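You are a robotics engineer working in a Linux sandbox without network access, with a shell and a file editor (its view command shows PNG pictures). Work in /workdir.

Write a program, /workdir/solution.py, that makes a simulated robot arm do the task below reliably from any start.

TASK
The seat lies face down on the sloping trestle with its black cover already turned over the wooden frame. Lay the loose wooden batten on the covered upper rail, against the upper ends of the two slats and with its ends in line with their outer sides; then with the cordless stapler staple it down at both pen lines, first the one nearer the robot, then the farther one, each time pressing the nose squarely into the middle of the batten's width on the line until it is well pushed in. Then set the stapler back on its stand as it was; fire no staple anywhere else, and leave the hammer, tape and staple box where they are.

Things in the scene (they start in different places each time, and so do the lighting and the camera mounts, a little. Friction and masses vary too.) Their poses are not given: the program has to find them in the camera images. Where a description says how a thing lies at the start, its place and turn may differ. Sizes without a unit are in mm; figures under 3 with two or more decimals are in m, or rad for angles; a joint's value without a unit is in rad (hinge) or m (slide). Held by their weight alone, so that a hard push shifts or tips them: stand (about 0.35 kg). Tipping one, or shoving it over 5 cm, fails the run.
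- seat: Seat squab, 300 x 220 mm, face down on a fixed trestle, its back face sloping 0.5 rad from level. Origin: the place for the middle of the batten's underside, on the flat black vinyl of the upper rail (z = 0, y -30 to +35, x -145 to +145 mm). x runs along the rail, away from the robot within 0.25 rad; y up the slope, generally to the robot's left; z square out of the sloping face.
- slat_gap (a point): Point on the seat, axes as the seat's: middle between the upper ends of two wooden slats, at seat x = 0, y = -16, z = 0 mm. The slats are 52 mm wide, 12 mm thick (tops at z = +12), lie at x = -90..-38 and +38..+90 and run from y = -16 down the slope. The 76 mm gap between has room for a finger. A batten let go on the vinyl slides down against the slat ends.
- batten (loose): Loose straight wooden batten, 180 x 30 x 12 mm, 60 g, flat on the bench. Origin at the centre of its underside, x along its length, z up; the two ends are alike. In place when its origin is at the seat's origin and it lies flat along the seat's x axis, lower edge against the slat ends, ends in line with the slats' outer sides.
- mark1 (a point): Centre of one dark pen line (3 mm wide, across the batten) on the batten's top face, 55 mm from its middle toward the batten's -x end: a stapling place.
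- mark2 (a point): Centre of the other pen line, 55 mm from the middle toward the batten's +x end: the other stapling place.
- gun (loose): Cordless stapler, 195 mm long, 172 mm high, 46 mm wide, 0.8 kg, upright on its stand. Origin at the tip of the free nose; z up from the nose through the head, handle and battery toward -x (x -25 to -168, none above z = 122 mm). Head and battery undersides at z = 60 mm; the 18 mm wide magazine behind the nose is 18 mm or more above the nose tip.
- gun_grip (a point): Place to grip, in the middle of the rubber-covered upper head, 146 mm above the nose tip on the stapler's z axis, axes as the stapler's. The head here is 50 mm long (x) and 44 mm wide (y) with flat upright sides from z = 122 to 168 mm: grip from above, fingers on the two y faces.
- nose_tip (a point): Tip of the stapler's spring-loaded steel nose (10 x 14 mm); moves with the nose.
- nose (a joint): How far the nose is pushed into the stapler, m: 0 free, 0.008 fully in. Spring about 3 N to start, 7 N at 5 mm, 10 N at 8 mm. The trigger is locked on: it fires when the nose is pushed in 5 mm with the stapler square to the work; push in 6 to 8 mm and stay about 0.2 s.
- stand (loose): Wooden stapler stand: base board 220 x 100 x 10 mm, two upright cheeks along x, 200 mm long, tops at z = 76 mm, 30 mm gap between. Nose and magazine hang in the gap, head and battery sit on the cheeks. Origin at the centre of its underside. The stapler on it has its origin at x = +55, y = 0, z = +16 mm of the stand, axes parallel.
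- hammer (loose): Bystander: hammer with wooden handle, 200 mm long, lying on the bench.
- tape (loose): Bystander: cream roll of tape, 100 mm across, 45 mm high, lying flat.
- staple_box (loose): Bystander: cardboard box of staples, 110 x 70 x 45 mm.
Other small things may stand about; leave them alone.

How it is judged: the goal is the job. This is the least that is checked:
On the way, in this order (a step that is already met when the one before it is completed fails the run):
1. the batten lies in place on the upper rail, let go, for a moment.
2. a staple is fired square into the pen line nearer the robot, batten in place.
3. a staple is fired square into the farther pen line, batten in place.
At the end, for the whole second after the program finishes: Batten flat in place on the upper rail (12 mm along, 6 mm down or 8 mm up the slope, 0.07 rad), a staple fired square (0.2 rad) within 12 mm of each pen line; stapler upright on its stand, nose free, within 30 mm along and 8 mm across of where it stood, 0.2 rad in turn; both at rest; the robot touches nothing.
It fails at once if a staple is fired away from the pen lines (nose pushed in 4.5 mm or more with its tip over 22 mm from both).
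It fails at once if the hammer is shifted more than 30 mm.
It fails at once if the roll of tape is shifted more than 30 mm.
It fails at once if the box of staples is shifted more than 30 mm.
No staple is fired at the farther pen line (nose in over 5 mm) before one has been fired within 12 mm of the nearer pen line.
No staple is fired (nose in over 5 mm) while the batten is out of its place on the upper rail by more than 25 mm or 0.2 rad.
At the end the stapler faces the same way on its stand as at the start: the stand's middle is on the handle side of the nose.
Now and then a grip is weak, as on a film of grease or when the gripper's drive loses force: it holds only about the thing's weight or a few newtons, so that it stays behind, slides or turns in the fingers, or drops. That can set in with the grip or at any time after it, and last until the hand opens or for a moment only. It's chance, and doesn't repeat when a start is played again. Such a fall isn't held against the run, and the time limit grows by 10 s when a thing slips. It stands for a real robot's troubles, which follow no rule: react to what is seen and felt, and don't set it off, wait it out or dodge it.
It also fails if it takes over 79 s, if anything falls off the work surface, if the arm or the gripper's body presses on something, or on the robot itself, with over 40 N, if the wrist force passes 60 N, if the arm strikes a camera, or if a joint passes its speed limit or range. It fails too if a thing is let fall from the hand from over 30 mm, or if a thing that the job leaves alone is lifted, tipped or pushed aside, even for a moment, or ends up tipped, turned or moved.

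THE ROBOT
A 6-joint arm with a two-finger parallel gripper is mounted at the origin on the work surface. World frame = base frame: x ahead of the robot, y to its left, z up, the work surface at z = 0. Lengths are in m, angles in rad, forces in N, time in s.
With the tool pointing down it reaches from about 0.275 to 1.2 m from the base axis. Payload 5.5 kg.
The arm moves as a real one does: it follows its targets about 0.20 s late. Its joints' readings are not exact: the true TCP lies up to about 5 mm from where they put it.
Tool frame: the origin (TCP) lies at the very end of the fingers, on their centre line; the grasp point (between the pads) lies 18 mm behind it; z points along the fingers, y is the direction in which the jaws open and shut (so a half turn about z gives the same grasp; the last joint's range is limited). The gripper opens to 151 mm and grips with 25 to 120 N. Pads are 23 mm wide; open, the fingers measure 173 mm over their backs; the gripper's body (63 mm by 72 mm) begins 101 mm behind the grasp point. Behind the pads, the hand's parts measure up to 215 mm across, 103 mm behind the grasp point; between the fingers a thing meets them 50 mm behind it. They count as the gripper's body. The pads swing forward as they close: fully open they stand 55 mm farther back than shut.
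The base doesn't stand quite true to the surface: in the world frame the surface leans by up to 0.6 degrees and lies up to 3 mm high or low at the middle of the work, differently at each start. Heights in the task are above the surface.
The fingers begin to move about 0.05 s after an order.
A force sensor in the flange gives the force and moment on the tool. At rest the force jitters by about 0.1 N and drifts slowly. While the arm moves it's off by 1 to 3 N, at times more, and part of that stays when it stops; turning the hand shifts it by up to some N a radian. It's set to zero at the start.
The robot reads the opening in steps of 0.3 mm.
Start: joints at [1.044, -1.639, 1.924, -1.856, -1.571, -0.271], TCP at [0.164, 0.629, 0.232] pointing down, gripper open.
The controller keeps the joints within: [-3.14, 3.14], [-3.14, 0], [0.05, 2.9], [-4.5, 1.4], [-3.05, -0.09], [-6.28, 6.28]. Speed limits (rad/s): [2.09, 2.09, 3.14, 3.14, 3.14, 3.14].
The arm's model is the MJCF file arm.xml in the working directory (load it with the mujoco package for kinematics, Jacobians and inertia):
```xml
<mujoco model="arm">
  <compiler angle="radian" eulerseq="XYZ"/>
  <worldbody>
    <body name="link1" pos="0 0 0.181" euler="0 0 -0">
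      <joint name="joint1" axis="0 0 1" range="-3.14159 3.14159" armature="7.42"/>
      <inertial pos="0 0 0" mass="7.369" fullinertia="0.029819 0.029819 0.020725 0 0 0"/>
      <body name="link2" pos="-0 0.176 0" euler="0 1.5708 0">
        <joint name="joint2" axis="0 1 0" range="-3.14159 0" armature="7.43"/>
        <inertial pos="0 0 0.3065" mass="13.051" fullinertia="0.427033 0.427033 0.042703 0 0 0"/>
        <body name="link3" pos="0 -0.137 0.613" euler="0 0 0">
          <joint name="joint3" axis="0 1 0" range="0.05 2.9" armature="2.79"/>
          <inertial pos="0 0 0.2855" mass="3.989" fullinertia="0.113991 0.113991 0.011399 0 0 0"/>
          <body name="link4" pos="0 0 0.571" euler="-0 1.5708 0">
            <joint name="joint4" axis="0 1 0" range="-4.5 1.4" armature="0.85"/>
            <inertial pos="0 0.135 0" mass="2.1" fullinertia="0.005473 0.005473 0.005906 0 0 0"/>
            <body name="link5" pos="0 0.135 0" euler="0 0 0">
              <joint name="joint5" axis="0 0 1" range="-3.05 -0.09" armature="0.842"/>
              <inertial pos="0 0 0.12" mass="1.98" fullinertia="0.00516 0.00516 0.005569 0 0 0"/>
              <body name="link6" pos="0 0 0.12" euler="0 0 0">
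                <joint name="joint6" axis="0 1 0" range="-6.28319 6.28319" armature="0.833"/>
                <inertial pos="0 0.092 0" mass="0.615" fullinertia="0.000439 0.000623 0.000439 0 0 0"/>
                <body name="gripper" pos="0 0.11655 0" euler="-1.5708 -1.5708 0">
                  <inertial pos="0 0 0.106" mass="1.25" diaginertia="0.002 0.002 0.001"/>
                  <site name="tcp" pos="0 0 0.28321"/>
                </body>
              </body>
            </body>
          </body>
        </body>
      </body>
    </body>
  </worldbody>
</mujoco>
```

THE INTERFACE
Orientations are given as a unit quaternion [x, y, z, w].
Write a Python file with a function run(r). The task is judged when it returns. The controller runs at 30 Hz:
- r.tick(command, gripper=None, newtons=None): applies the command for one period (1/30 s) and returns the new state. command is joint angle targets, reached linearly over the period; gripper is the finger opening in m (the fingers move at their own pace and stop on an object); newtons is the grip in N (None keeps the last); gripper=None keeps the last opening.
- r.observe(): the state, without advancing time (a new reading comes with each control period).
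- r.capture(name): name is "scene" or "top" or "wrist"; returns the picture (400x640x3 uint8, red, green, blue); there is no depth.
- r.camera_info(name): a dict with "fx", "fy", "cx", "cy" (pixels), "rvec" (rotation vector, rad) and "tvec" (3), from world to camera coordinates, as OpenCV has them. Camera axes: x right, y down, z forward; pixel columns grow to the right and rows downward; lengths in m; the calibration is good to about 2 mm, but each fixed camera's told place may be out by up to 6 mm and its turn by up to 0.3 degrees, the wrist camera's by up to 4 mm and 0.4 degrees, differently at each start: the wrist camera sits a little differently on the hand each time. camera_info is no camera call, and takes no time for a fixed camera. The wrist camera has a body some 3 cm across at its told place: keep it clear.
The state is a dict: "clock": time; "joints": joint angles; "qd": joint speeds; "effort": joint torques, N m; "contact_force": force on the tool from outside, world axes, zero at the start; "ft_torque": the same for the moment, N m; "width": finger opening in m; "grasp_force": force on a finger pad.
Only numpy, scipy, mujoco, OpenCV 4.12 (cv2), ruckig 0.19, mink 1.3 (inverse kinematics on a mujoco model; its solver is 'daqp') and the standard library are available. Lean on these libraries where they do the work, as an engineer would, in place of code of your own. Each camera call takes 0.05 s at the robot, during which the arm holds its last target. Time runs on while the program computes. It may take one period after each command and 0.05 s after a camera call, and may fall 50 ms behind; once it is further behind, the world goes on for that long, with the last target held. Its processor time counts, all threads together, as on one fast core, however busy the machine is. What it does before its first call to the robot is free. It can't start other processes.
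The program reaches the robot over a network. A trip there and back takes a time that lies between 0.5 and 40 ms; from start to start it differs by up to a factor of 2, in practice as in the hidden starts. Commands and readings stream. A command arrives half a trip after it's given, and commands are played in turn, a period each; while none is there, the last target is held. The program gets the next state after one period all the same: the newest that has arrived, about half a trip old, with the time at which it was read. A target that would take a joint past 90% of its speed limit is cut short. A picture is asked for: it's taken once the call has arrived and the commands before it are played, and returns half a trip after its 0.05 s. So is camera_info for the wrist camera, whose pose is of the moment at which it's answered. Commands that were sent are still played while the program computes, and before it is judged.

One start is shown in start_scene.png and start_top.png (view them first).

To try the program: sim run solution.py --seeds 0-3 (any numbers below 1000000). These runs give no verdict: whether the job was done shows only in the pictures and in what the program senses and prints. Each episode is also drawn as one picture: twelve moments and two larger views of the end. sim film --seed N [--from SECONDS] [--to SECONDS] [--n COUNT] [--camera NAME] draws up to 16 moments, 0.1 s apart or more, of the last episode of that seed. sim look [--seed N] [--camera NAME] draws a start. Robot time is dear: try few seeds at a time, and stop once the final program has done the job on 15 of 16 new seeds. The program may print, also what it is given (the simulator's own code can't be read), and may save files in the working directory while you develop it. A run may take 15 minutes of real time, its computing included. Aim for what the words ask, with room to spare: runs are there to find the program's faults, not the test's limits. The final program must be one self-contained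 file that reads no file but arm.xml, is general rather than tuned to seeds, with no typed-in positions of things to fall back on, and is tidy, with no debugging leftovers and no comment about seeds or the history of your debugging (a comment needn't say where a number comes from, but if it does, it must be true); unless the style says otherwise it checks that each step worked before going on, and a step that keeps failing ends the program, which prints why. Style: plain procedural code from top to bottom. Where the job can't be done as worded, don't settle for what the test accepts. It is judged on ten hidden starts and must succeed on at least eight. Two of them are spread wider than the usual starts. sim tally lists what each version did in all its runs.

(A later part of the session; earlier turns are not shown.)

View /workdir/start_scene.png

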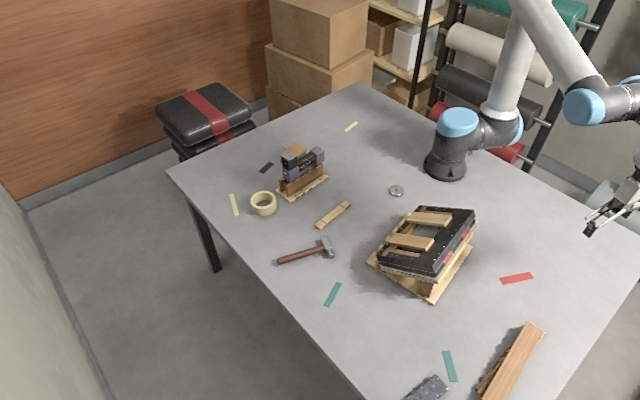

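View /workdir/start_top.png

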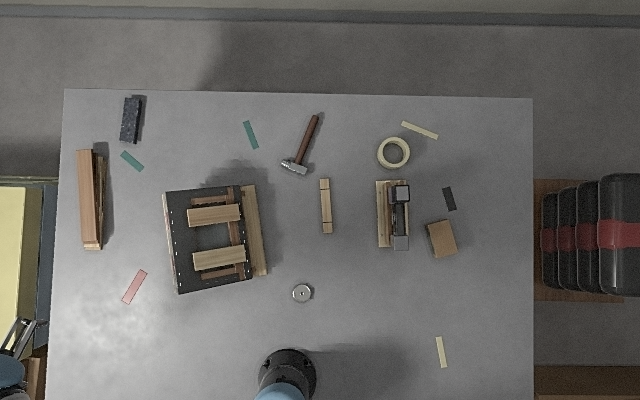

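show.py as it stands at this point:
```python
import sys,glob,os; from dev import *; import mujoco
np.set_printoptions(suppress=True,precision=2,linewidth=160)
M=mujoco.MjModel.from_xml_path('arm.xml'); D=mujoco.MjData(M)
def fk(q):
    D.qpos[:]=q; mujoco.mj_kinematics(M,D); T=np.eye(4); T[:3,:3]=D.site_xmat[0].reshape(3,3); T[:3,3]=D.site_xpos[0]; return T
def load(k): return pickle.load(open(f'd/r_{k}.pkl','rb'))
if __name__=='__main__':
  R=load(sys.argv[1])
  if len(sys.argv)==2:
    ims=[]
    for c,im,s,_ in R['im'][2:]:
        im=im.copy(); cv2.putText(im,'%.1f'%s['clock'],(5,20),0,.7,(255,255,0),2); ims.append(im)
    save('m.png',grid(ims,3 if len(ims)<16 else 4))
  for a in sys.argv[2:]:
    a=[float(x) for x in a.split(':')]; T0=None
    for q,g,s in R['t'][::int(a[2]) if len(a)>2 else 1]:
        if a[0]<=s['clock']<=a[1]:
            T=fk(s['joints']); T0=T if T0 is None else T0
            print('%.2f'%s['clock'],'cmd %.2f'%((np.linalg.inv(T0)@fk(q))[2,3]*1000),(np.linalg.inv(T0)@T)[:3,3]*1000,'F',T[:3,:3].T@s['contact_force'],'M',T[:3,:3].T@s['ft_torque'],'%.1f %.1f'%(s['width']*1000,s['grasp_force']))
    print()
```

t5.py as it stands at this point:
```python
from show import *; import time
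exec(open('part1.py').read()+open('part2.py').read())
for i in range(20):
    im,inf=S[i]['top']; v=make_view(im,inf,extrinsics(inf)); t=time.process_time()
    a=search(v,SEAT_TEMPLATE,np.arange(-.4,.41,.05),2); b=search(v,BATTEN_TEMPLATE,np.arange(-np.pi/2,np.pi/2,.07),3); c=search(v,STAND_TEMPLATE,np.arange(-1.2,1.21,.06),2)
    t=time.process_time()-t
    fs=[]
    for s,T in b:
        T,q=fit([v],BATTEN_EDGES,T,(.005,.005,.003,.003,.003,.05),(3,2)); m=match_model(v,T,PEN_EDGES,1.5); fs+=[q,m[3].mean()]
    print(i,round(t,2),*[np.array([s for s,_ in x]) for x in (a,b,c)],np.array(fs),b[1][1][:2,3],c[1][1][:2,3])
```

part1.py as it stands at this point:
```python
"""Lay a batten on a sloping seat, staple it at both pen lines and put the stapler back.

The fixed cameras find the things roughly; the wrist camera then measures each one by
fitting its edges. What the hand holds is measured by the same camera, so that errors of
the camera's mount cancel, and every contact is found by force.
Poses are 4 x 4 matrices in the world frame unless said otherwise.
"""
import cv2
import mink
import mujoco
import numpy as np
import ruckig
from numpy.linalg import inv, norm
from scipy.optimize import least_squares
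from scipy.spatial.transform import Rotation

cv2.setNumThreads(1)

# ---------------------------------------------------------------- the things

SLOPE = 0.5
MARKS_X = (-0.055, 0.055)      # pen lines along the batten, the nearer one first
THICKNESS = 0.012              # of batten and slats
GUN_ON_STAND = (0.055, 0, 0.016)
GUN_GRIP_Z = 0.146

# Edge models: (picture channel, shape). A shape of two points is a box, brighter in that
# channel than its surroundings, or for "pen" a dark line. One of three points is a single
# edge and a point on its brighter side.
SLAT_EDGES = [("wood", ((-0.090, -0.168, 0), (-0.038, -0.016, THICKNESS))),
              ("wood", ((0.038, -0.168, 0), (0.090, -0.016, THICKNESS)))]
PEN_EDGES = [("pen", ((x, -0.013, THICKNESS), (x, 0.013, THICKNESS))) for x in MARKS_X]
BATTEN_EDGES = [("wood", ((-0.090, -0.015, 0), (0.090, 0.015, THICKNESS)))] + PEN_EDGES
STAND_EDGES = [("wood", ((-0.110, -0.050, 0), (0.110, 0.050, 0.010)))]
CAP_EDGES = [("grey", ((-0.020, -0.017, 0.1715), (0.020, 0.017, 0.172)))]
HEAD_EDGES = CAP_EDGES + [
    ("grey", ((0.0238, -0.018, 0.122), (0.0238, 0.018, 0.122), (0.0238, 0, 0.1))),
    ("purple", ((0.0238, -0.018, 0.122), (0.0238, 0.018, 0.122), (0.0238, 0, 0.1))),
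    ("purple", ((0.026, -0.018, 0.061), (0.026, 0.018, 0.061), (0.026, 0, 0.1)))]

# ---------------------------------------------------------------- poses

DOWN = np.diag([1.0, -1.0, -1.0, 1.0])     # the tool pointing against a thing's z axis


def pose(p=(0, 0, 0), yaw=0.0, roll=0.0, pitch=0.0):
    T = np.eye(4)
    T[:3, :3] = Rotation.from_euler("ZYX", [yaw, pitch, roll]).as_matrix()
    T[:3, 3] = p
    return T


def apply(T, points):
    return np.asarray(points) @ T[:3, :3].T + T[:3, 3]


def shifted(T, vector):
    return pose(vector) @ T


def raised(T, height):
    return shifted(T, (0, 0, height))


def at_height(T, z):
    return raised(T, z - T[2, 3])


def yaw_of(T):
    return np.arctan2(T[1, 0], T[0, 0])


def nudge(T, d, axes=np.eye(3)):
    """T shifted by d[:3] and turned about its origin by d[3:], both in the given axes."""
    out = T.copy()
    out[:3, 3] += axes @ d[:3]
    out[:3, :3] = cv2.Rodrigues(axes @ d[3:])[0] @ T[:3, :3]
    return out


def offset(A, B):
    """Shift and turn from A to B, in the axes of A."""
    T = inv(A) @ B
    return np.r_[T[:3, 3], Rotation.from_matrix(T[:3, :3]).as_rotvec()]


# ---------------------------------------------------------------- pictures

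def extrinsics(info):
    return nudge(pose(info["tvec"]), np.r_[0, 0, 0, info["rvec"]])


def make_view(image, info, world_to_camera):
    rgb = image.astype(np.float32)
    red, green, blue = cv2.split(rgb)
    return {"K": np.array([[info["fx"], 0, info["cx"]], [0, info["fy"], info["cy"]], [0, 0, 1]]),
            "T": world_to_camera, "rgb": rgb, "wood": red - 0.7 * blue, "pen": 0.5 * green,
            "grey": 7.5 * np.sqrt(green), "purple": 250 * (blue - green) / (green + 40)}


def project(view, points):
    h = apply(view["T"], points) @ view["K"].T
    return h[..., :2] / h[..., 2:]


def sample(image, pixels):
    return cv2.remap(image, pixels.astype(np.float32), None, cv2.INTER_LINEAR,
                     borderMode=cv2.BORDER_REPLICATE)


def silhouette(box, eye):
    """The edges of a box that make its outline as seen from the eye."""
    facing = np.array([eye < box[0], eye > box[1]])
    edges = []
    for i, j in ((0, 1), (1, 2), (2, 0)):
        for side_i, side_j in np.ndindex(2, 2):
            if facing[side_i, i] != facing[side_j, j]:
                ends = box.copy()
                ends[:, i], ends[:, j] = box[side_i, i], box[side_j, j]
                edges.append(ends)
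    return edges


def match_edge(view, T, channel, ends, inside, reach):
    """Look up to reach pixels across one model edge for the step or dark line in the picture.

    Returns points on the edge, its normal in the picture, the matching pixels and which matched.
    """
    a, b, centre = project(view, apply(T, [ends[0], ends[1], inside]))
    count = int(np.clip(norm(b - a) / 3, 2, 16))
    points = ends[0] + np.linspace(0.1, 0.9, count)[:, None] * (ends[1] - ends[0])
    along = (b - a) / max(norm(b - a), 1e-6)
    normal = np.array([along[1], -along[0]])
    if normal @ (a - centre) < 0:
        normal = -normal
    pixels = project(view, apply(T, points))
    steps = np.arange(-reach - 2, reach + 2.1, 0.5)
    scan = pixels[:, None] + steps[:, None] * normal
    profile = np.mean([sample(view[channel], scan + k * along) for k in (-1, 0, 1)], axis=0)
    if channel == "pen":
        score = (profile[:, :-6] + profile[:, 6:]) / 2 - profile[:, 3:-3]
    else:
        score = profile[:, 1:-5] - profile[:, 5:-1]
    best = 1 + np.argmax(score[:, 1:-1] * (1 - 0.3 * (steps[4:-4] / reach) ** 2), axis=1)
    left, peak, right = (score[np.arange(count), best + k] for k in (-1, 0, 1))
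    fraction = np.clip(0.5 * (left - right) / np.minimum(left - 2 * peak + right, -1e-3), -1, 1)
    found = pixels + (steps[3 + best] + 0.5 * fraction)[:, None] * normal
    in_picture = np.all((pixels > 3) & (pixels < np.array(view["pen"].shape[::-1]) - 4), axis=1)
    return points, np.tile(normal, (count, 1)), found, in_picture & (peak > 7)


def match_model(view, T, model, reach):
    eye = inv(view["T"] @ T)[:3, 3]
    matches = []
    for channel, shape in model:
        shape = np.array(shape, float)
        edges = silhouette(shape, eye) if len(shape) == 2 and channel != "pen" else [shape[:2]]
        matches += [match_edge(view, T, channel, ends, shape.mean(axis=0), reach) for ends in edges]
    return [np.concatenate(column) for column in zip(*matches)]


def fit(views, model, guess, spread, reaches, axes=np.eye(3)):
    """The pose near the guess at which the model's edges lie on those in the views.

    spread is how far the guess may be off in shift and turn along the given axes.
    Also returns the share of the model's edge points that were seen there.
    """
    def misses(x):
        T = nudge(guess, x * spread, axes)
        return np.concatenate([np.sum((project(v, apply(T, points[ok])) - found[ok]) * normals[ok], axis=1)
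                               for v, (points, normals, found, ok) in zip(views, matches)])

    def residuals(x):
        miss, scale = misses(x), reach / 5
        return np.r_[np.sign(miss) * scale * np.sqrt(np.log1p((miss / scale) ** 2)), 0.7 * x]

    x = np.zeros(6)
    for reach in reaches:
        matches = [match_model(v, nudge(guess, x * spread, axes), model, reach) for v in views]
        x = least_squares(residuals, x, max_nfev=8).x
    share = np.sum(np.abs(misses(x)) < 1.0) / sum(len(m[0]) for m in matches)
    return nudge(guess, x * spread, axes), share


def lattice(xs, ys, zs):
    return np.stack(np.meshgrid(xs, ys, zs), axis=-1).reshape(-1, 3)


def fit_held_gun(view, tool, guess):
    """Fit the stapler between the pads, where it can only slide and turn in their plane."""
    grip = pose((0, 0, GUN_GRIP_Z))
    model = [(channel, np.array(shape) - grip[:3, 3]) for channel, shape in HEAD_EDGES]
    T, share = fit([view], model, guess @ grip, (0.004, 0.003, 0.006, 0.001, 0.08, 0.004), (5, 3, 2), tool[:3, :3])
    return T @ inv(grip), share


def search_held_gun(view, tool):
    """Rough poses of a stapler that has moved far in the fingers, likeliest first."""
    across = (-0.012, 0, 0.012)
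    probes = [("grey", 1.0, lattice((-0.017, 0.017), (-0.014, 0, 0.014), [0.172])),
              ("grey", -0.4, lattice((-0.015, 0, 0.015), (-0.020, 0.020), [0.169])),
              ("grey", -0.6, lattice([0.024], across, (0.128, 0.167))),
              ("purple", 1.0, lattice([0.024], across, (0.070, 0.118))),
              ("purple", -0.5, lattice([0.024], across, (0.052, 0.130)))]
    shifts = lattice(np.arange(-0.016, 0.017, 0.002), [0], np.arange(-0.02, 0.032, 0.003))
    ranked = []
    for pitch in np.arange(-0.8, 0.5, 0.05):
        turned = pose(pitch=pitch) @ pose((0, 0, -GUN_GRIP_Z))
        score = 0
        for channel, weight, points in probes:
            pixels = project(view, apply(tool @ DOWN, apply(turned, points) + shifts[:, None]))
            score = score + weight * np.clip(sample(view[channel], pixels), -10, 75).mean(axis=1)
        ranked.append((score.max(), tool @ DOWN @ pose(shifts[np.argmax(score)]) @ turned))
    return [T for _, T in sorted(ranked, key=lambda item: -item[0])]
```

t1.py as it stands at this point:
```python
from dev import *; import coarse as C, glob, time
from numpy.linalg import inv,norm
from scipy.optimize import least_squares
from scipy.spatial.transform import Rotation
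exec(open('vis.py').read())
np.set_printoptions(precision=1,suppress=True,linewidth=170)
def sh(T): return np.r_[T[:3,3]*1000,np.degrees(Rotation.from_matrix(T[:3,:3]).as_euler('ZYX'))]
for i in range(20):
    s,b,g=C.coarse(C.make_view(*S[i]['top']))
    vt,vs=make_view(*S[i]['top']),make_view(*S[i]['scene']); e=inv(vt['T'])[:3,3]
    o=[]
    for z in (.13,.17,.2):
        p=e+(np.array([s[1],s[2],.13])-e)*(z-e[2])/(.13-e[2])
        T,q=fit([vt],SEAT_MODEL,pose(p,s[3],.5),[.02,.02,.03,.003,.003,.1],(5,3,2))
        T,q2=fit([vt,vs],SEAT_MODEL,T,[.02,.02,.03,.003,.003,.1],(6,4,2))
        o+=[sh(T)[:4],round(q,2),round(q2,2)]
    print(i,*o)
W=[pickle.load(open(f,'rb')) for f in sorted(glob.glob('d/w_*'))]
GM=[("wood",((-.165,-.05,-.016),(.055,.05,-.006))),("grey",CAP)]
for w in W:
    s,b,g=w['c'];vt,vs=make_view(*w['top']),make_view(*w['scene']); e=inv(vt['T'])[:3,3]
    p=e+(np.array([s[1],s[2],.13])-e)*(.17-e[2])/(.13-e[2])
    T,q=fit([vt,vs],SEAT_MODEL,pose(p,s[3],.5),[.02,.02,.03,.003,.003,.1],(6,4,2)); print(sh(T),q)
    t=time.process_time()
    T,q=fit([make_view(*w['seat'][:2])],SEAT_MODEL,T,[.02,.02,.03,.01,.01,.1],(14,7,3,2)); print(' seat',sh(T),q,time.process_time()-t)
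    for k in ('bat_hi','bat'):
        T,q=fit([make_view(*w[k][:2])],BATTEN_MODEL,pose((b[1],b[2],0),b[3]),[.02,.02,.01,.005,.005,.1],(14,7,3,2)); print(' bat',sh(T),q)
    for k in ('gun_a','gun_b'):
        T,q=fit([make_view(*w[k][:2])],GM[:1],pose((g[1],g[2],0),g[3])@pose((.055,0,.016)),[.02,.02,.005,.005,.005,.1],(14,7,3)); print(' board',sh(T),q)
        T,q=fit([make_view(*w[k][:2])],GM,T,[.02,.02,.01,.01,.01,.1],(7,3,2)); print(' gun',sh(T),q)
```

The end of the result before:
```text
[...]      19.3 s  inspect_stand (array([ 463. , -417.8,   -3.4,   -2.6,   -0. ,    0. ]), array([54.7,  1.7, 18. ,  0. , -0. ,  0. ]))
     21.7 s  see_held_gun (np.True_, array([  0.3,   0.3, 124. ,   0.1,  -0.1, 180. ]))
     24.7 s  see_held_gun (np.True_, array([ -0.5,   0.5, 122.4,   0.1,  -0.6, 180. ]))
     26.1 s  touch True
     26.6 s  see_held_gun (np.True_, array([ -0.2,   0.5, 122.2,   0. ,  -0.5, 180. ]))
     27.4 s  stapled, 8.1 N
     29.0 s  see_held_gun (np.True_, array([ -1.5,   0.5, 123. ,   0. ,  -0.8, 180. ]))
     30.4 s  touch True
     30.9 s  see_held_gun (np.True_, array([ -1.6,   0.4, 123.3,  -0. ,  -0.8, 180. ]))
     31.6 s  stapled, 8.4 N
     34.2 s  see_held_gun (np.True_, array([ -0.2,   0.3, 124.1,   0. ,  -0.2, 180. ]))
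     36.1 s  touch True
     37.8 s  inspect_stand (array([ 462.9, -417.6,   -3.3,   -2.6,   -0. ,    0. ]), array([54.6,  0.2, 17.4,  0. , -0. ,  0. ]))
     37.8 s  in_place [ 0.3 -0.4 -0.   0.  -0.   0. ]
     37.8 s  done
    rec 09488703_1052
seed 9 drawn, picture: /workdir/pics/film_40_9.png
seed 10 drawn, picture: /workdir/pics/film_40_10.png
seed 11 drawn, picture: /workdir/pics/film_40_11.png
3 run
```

```bash
cd /workdir; cat > t6.py <<'E'
from show import *
exec(open('part1.py').read())
def sh(T): return np.round(np.r_[T[:3,3]*1000,np.degrees(Rotation.from_matrix(T[:3,:3]).as_euler('ZYX'))],1)
HELD=PEN_EDGES+[("wood",((.09,-.015,.012),(.09,.015,.012),(0,0,.012))),("wood",((.02,-.015,.012),(.09,-.015,.012),(0,0,.012))),("wood",((.02,.015,.003),(.09,.015,.003),(0,0,.003)))]
out=[]
for f in sorted(glob.glob('d/r_*')):
    R=pickle.load(open(f,'rb'))
    if len(R['t'])<500: continue
    print(f); B=None
    for k,(c,im,s,m) in enumerate(R['im']):
        if c!='wrist' or k>5: continue
        tool=fk(s['joints']); v=make_view(im,R['info']['wrist'],inv(tool@R['im'][2][3]))
        if k==3:
            B,q=fit([v],BATTEN_EDGES,tool@pose((.01,0,.08))@DOWN,(.02,.02,.01,.002,.002,.1),(14,7,3,2))
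            i=[i for i,t in enumerate(R['t']) if t[2]['grasp_force']>30][0]; E=inv(fk(R['t'][i+2][2]['joints']))@B; print('  exp',sh(E))
        if k>3 and .025<s['width']<.031:
            o=[]
            for mod in (BATTEN_EDGES,HELD):
                T,q=fit([v],mod,tool@E,(0.003, 0.004, 0.003, 0.001, 0.03, 0.008),(10,5,2.5),tool[:3,:3]); o+=[sh(inv(tool)@T),round(q,2)]
            print('     ',*o)
            if k==4:
                z=cv2.resize(im,None,fx=2.5,fy=2.5,interpolation=cv2.INTER_CUBIC); p,n,u,ok=match_model(v,tool@E,BATTEN_EDGES,10)
                for a,b,g in zip(project(v,apply(tool@E,p)),u,ok):
                    cv2.circle(z,tuple((a*2.5+.75).astype(int)),1,(0,0,255),-1)
                    if g: cv2.circle(z,tuple((b*2.5+.75).astype(int)),1,(0,255,0),-1)
                out.append(z[130:900,580:860])
save('m.png',grid(out,6))
E
python t6.py
```

View /workdir/m.png

```text
d/r_09445260_1193.pkl
  exp [  -0.4   -0.3   -1.7    0.    -0.1 -180. ]
      [   0.3   -2.     1.5    0.3    4.2 -180. ] 0.59 [   0.4   -1.5   -4.4    0.2    2.5 -180. ] 0.85
      [   0.4   -2.1    5.     0.3    1.6 -180. ] 0.62 [  -0.2   -1.5    0.    -0.    -1.9 -180. ] 0.69
d/r_09488703_1052.pkl
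  exp [  -0.1   -0.6    1.9    0.    -0.  -179.9]
      [   0.5    2.7    2.2    0.4    3.3 -179.9] 0.68 [   0.9    2.7   -1.6    0.1    3.  -179.9] 0.91
      [   0.7    2.7    1.1    0.6    3.8 -179.9] 0.66 [   1.2    2.6   -2.6    0.2    3.7 -179.9] 0.76
d/r_09765884_1074.pkl
  exp [ -0.5   0.1  -0.   -0.   -0.1 180. ]
      [  -0.1    2.1    5.2    0.7    4.8 -180. ] 0.7 [  0.2   2.6  -2.6   0.1   3.1 180. ] 0.91
      [   0.5    2.1    2.9    0.6    5.5 -180. ] 0.7 [  0.8   2.5  -3.9   0.1   3.9 180. ] 0.93
d/r_10730919_1113.pkl
  exp [  -0.1   -0.4    3.2   -0.1   -0.  -179.9]
      [   0.7    0.9    1.4   -0.2    2.6 -179.9] 0.53 [   0.9    0.8   -0.6   -0.     2.5 -179.9] 0.88
      [   0.3    0.8    2.6   -0.     2.3 -179.9] 0.6 [   0.9    0.8    0.8   -0.1    3.3 -179.9] 0.81
d/r_10816188_769.pkl
  exp [   0.1   -0.4   -0.8   -0.     0.  -179.9]
      [   0.9    0.4    6.5    0.1    2.6 -179.9] 0.64 [   1.1    1.1   -4.4   -0.     3.6 -179.9] 0.91
      [   0.8   -0.5    7.7    0.3    2.  -179.9] 0.63 [  -0.1    2.4    1.8   -0.3   -3.4 -179.9] 0.69
d/r_10970322_1122.pkl
  exp [  -0.    -0.5    2.1   -0.     0.  -179.9]
      [   0.2    3.2    0.     0.2    2.2 -179.9] 0.51 [   0.6    2.5   -1.3    0.2    2.8 -179.9] 0.88
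      [   0.4    2.4    0.9    0.5    2.9 -179.9] 0.62 [   1.2    2.4   -1.4    0.3    4.3 -179.9] 0.84
d/r_11385192_790.pkl
  exp [ -0.2   0.6   0.3  -0.3  -0.1 180. ]
      [  0.6  -0.8   9.9   0.1   1.  180. ] 0.7 [  -0.2    0.2    3.9   -0.3   -3.9 -180. ] 0.69
d/r_11698027_1127.pkl
  exp [  -0.3    0.    -2.4   -0.    -0.  -180. ]
      [  -0.7    1.2    0.6    0.3    3.  -180. ] 0.72 [  -0.5    1.4   -4.7    0.     1.9 -180. ] 0.92
      [  -0.6    1.3   -0.2    0.4    3.2 -180. ] 0.73 [  -0.4    1.9   -4.8   -0.1    2.2 -180. ] 0.73
d/r_13108741_1094.pkl
  exp [  -0.4   -0.1    1.    -0.    -0.  -180. ]
      [  -0.1    1.6    3.     0.3    2.4 -180. ] 0.67 [   0.1    1.7   -0.7    0.     1.8 -180. ] 0.92
      [   0.2    2.     1.8    0.5    3.  -180. ] 0.67 [   0.5    1.6   -2.1    0.2    2.4 -180. ] 0.75
d/r_13171584_1189.pkl
  exp [  -0.4   -0.2   -2.2   -0.1   -0.1 -180. ]
      [   0.2    0.7    6.8    0.1    0.3 -180. ] 0.59 [  -0.3    0.     1.3   -0.3   -3.7 -180. ] 0.73
      [   0.4    0.8    6.4    0.4    0.4 -180. ] 0.61 [  -0.2    1.6    1.1    0.1   -3.8 -180. ] 0.69
d/r_13915019_1152.pkl
  exp [ -0.4   0.4   2.5  -0.   -0.  180. ]
      [ -0.   -2.5   9.8   0.1   0.8 180. ] 0.67 [ -0.6  -1.6   5.9  -0.1  -2.6 180. ] 0.7
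d/r_14438741_1202.pkl
  exp [ -0.1   0.7   0.8   0.1  -0.1 180. ]
      [  0.2  -0.5   7.4   0.1   0.3 180. ] 0.71 [ -0.3  -0.2   3.3   0.5  -2.6 180. ] 0.72
      [  0.4  -1.4   7.2   0.4   0.7 180. ] 0.67 [ -0.2  -2.2   2.5  -0.   -2.6 180. ] 0.7
```

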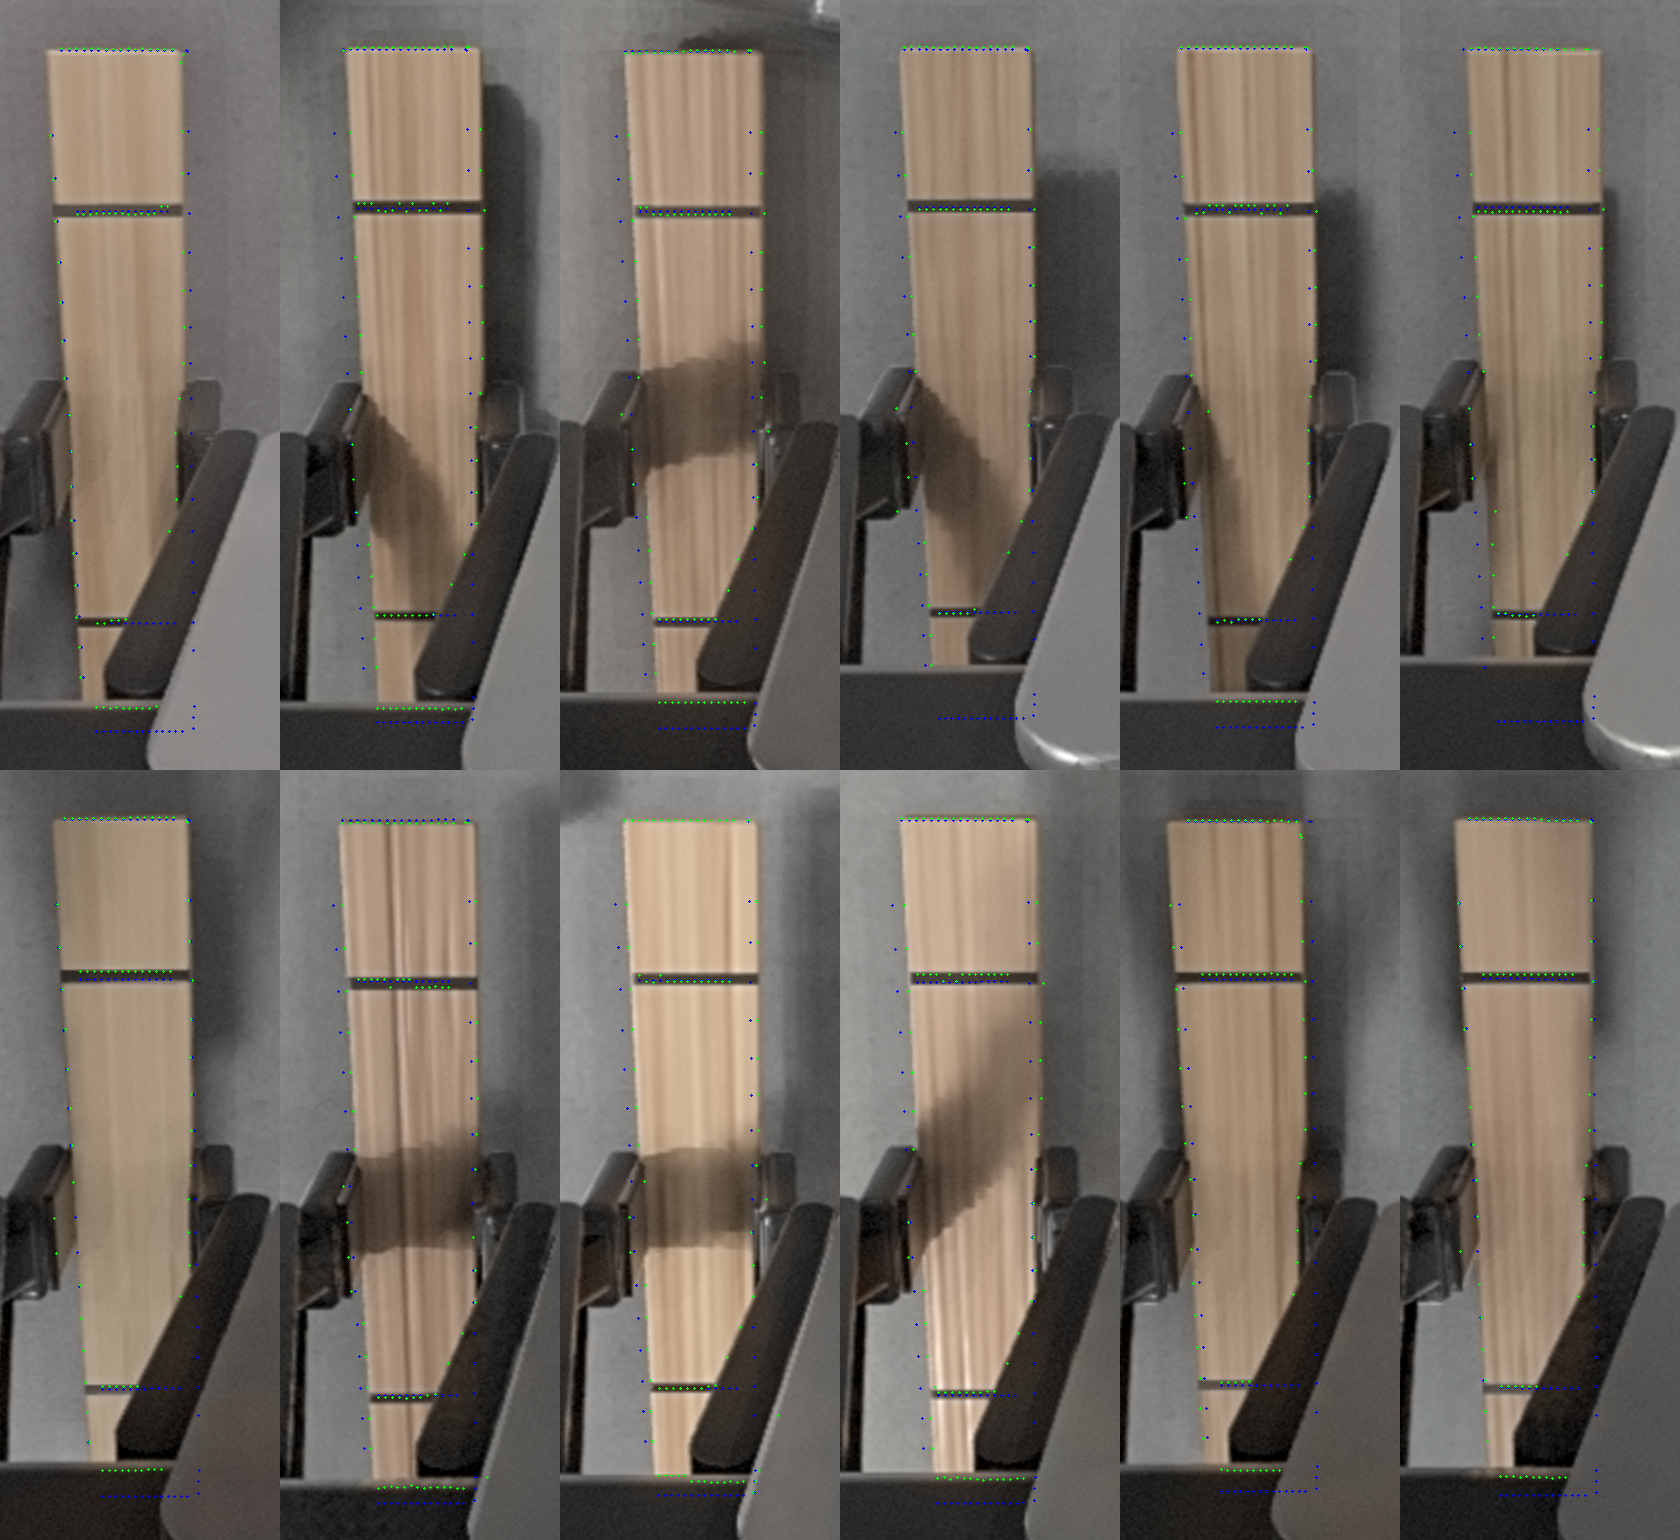

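```bash
cd /workdir; python - <<'E'
s=open('part1.py').read()
a=s.index("    steps = np.arange(-reach - 2"); b=s.index("    in_picture =")
s=s[:a]+'''    margin = 14
    steps = 0.5 * np.arange(-int(2 * reach) - margin, int(2 * reach) + margin + 1)
    scan = pixels[:, None] + steps[:, None] * normal
    profile = np.mean([sample(view[channel], scan + k * along) for k in (-1, 0, 1)], axis=0)
    if channel == "pen":
        width = PEN_WIDTH * view["K"][0, 0] / apply(view["T"] @ T, inside)[2]
        sigma = max(width, 1.6)                     # in half pixels
        score = 2.5 * sigma ** 2 * gaussian_filter1d(profile, sigma, order=2, mode="nearest", truncate=6)
    else:
        score = np.roll(profile, 2, axis=1) - np.roll(profile, -2, axis=1)
    nearness = 1 - 0.3 * (steps / reach) ** 2
    best = margin + np.argmax((score * nearness)[:, margin:-margin], axis=1)
    left, peak, right = (score[np.arange(count), best + k] for k in (-1, 0, 1))
    fraction = np.clip(0.5 * (left - right) / np.minimum(left - 2 * peak + right, -1e-3), -1, 1)
    found = pixels + (steps[best] + 0.5 * fraction)[:, None] * normal
'''+s[b:]
s=s.replace("from scipy.optimize","from scipy.ndimage import gaussian_filter1d\nfrom scipy.optimize")
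s=s.replace("THICKNESS = 0.012 ","PEN_WIDTH = 0.003\nTHICKNESS = 0.012 ")
s=s.replace("STAND_EDGES =",'''HELD_BATTEN_EDGES = PEN_EDGES + [      # the part that the hand leaves in view
    ("wood", ((0.090, -0.015, THICKNESS), (0.090, 0.015, THICKNESS), (0, 0, THICKNESS))),
    ("wood", ((0.020, 0.015, THICKNESS), (0.090, 0.015, THICKNESS), (0, 0, THICKNESS))),
    ("wood", ((0.020, -0.015, 0.003), (0.090, -0.015, 0.003), (0, 0, 0.003)))]
STAND_EDGES =''')
open('part1.py','w').write(s)
E
sed -i 's/(BATTEN_EDGES,HELD)/(HELD_BATTEN_EDGES,)/' t6.py; python t6.py; python t5.py | cut -c1-110
```

```text
d/r_09445260_1193.pkl
  exp [  -0.5   -0.3   -1.6   -0.    -0.  -180. ]
      [  -0.1   -1.2   -0.8    0.    -0.5 -180. ] 0.82
      [  -0.1   -1.2   -0.9   -0.1   -0.3 -180. ] 0.89
d/r_09488703_1052.pkl
  exp [  -0.2   -0.6    1.9   -0.     0.  -179.9]
      [   0.1    2.7    1.9   -0.    -0.6 -179.9] 0.92
      [   0.3    2.8    1.2   -0.1    0.  -179.9] 0.84
d/r_09765884_1074.pkl
  exp [ -0.6   0.1  -0.1  -0.   -0.1 180. ]
      [ -0.7   2.7   0.4  -0.   -0.6 180. ] 0.93
      [ -0.1   2.7  -1.3   0.1   0.4 180. ] 0.88
d/r_10730919_1113.pkl
  exp [  -0.1   -0.4    3.    -0.1   -0.  -179.9]
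      [   0.3    0.9    3.4   -0.1   -0.6 -179.9] 0.85
      [   0.     0.6    4.    -0.    -0.8 -179.9] 0.91
d/r_10816188_769.pkl
  exp [  -0.    -0.4   -0.8   -0.     0.  -179.9]
      [   0.4    1.3   -1.6    0.1    0.3 -179.9] 0.85
      [   0.4    0.8   -1.5    0.2    0.3 -179.9] 0.91
d/r_10970322_1122.pkl
  exp [  -0.1   -0.4    2.    -0.     0.  -179.9]
      [   0.     2.6    1.9    0.2    0.2 -179.9] 0.88
      [   0.3    2.3    1.7    0.3    0.5 -179.9] 0.92
d/r_11385192_790.pkl
  exp [ -0.1   0.6  -0.1  -0.4  -0.1 180. ]
      [ -0.1   0.4   1.8  -0.5  -2.1 180. ] 0.91
d/r_11698027_1127.pkl
  exp [  -0.3    0.1   -2.5   -0.    -0.  -180. ]
      [  -1.2    1.4   -1.1   -0.1   -1.7 -180. ] 0.93
      [  -1.     1.6   -1.9   -0.1   -1.  -180. ] 0.92
d/r_13108741_1094.pkl
  exp [  -0.5   -0.1    1.    -0.    -0.  -180. ]
      [  -0.6    1.8    2.5   -0.    -1.2 -180. ] 0.93
      [  -0.     2.1    0.9    0.2   -0.  -180. ] 0.93
d/r_13171584_1189.pkl
  exp [  -0.3   -0.1   -2.4   -0.1   -0.1 -180. ]
      [  -0.2    2.1   -0.7   -0.3   -1.7 -180. ] 0.91
      [  -0.1    2.1   -0.9   -0.2   -1.7 -180. ] 0.88
d/r_13915019_1152.pkl
  exp [ -0.4   0.4   2.4  -0.   -0.  180. ]
      [ -0.5  -1.7   3.8  -0.2  -1.2 180. ] 0.91
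d/r_14438741_1202.pkl
  exp [ -0.1   0.7   0.6   0.2  -0.1 180. ]
      [ -0.2  -0.    1.3   0.2  -1.  180. ] 0.91
      [ -0.   -0.4   0.6   0.3  -0.6 180. ] 0.81
0 1.0 [0.84 0.51] [0.87 0.74 0.71] [0.67 0.5 ] [1.   1.   0.46 0.   0.87 0.  ] [0.65 0.7 ] [0.75 0.3 ]
1 1.01 [0.82 0.51] [0.89 0.69 0.62] [0.7  0.45] [1.   1.   0.46 0.   0.36 0.  ] [0.52 0.69] [0.61 0.41]
2 1.09 [0.9  0.54] [0.91 0.72 0.65] [0.81 0.46] [1.   1.   0.84 0.   0.82 0.  ] [ 0.5  -0.18] [0.73 0.22]
3 1.0 [0.97 0.55] [0.91 0.65 0.63] [0.71 0.47] [1.   1.   0.47 0.   0.49 0.  ] [ 0.56 -0.37] [0.65 0.25]
4 0.98 [0.96 0.56] [0.9  0.64 0.63] [0.7 0.5] [1.   1.   0.51 0.25 0.52 0.25] [ 0.47 -0.34] [0.61 0.34]
5 1.04 [0.95 0.56] [0.89 0.78 0.64] [0.72 0.5 ] [0.98 1.   0.43 0.   0.48 0.25] [0.65 0.69] [0.58 0.37]
6 1.03 [0.86 0.51] [0.79 0.76 0.62] [0.64 0.5 ] [1.   1.   0.47 0.   0.65 0.25] [0.64 0.69] [0.74 0.32]
7 0.99 [0.94 0.56] [0.9  0.78 0.74] [0.69 0.51] [1.   1.   0.45 0.   0.85 0.25] [0.64 0.69] [0.6  0.33]
8 1.04 [0.91 0.54] [0.91 0.77 0.7 ] [0.75 0.46] [1.   1.   0.46 0.   0.84 0.  ] [0.65 0.69] [0.52 0.67]
9 1.02 [0.93 0.55] [0.87 0.72 0.72] [0.74 0.49] [1.   1.   0.46 0.   0.82 0.  ] [0.65 0.69] [0.65 0.36]
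10 1.0 [0.96 0.54] [0.91 0.69 0.66] [0.7  0.44] [1.   1.   0.48 0.   0.45 0.  ] [0.65 0.69] [0.78 0.12]
11 1.0 [0.94 0.54] [0.9  0.71 0.65] [0.71 0.46] [1.   1.   0.45 0.   0.49 0.  ] [0.64 0.69] [0.5  0.67]
12 0.97 [0.97 0.55] [0.91 0.73 0.57] [0.72 0.5 ] [1.   1.   0.43 0.   0.37 0.  ] [0.65 0.69] [0.29 0.28]
13 1.03 [0.89 0.53] [0.92 0.73 0.67] [0.74 0.42] [0.98 1.   0.45 0.   0.36 0.  ] [0.65 0.7 ] [0.48 0.25]
14 1.04 [0.9  0.54] [0.84 0.74 0.69] [0.74 0.49] [0.95 1.   0.46 0.   0.8  0.  ] [0.64 0.69] [0.64 0.33]
15 1.03 [0.82 0.5 ] [0.78 0.64 0.63] [0.69 0.49] [1.   1.   0.25 0.   0.53 0.25] [0.64 0.7 ] [0.33 0.34]
16 1.01 [0.95 0.56] [0.9  0.71 0.68] [0.91 0.51] [0.95 1.   0.51 0.25 0.42 0.  ] [ 0.51 -0.18] [0.7  0.31]
17 1.01 [0.76 0.45] [0.89 0.72 0.67] [0.63 0.4 ] [1.   1.   0.78 0.25 0.39 0.  ] [ 0.54 -0.29] [0.68 0.25]
18 1.0 [0.96 0.55] [0.84 0.75 0.71] [0.75 0.51] [1.   1.   0.45 0.   0.89 0.25] [0.65 0.69] [0.29 0.25]
19 0.98 [0.76 0.48] [0.87 0.7  0.66] [0.74 0.45] [0.96 1.   0.87 0.25 0.72 0.  ] [ 0.49 -0.24] [0.72 0.35]
```

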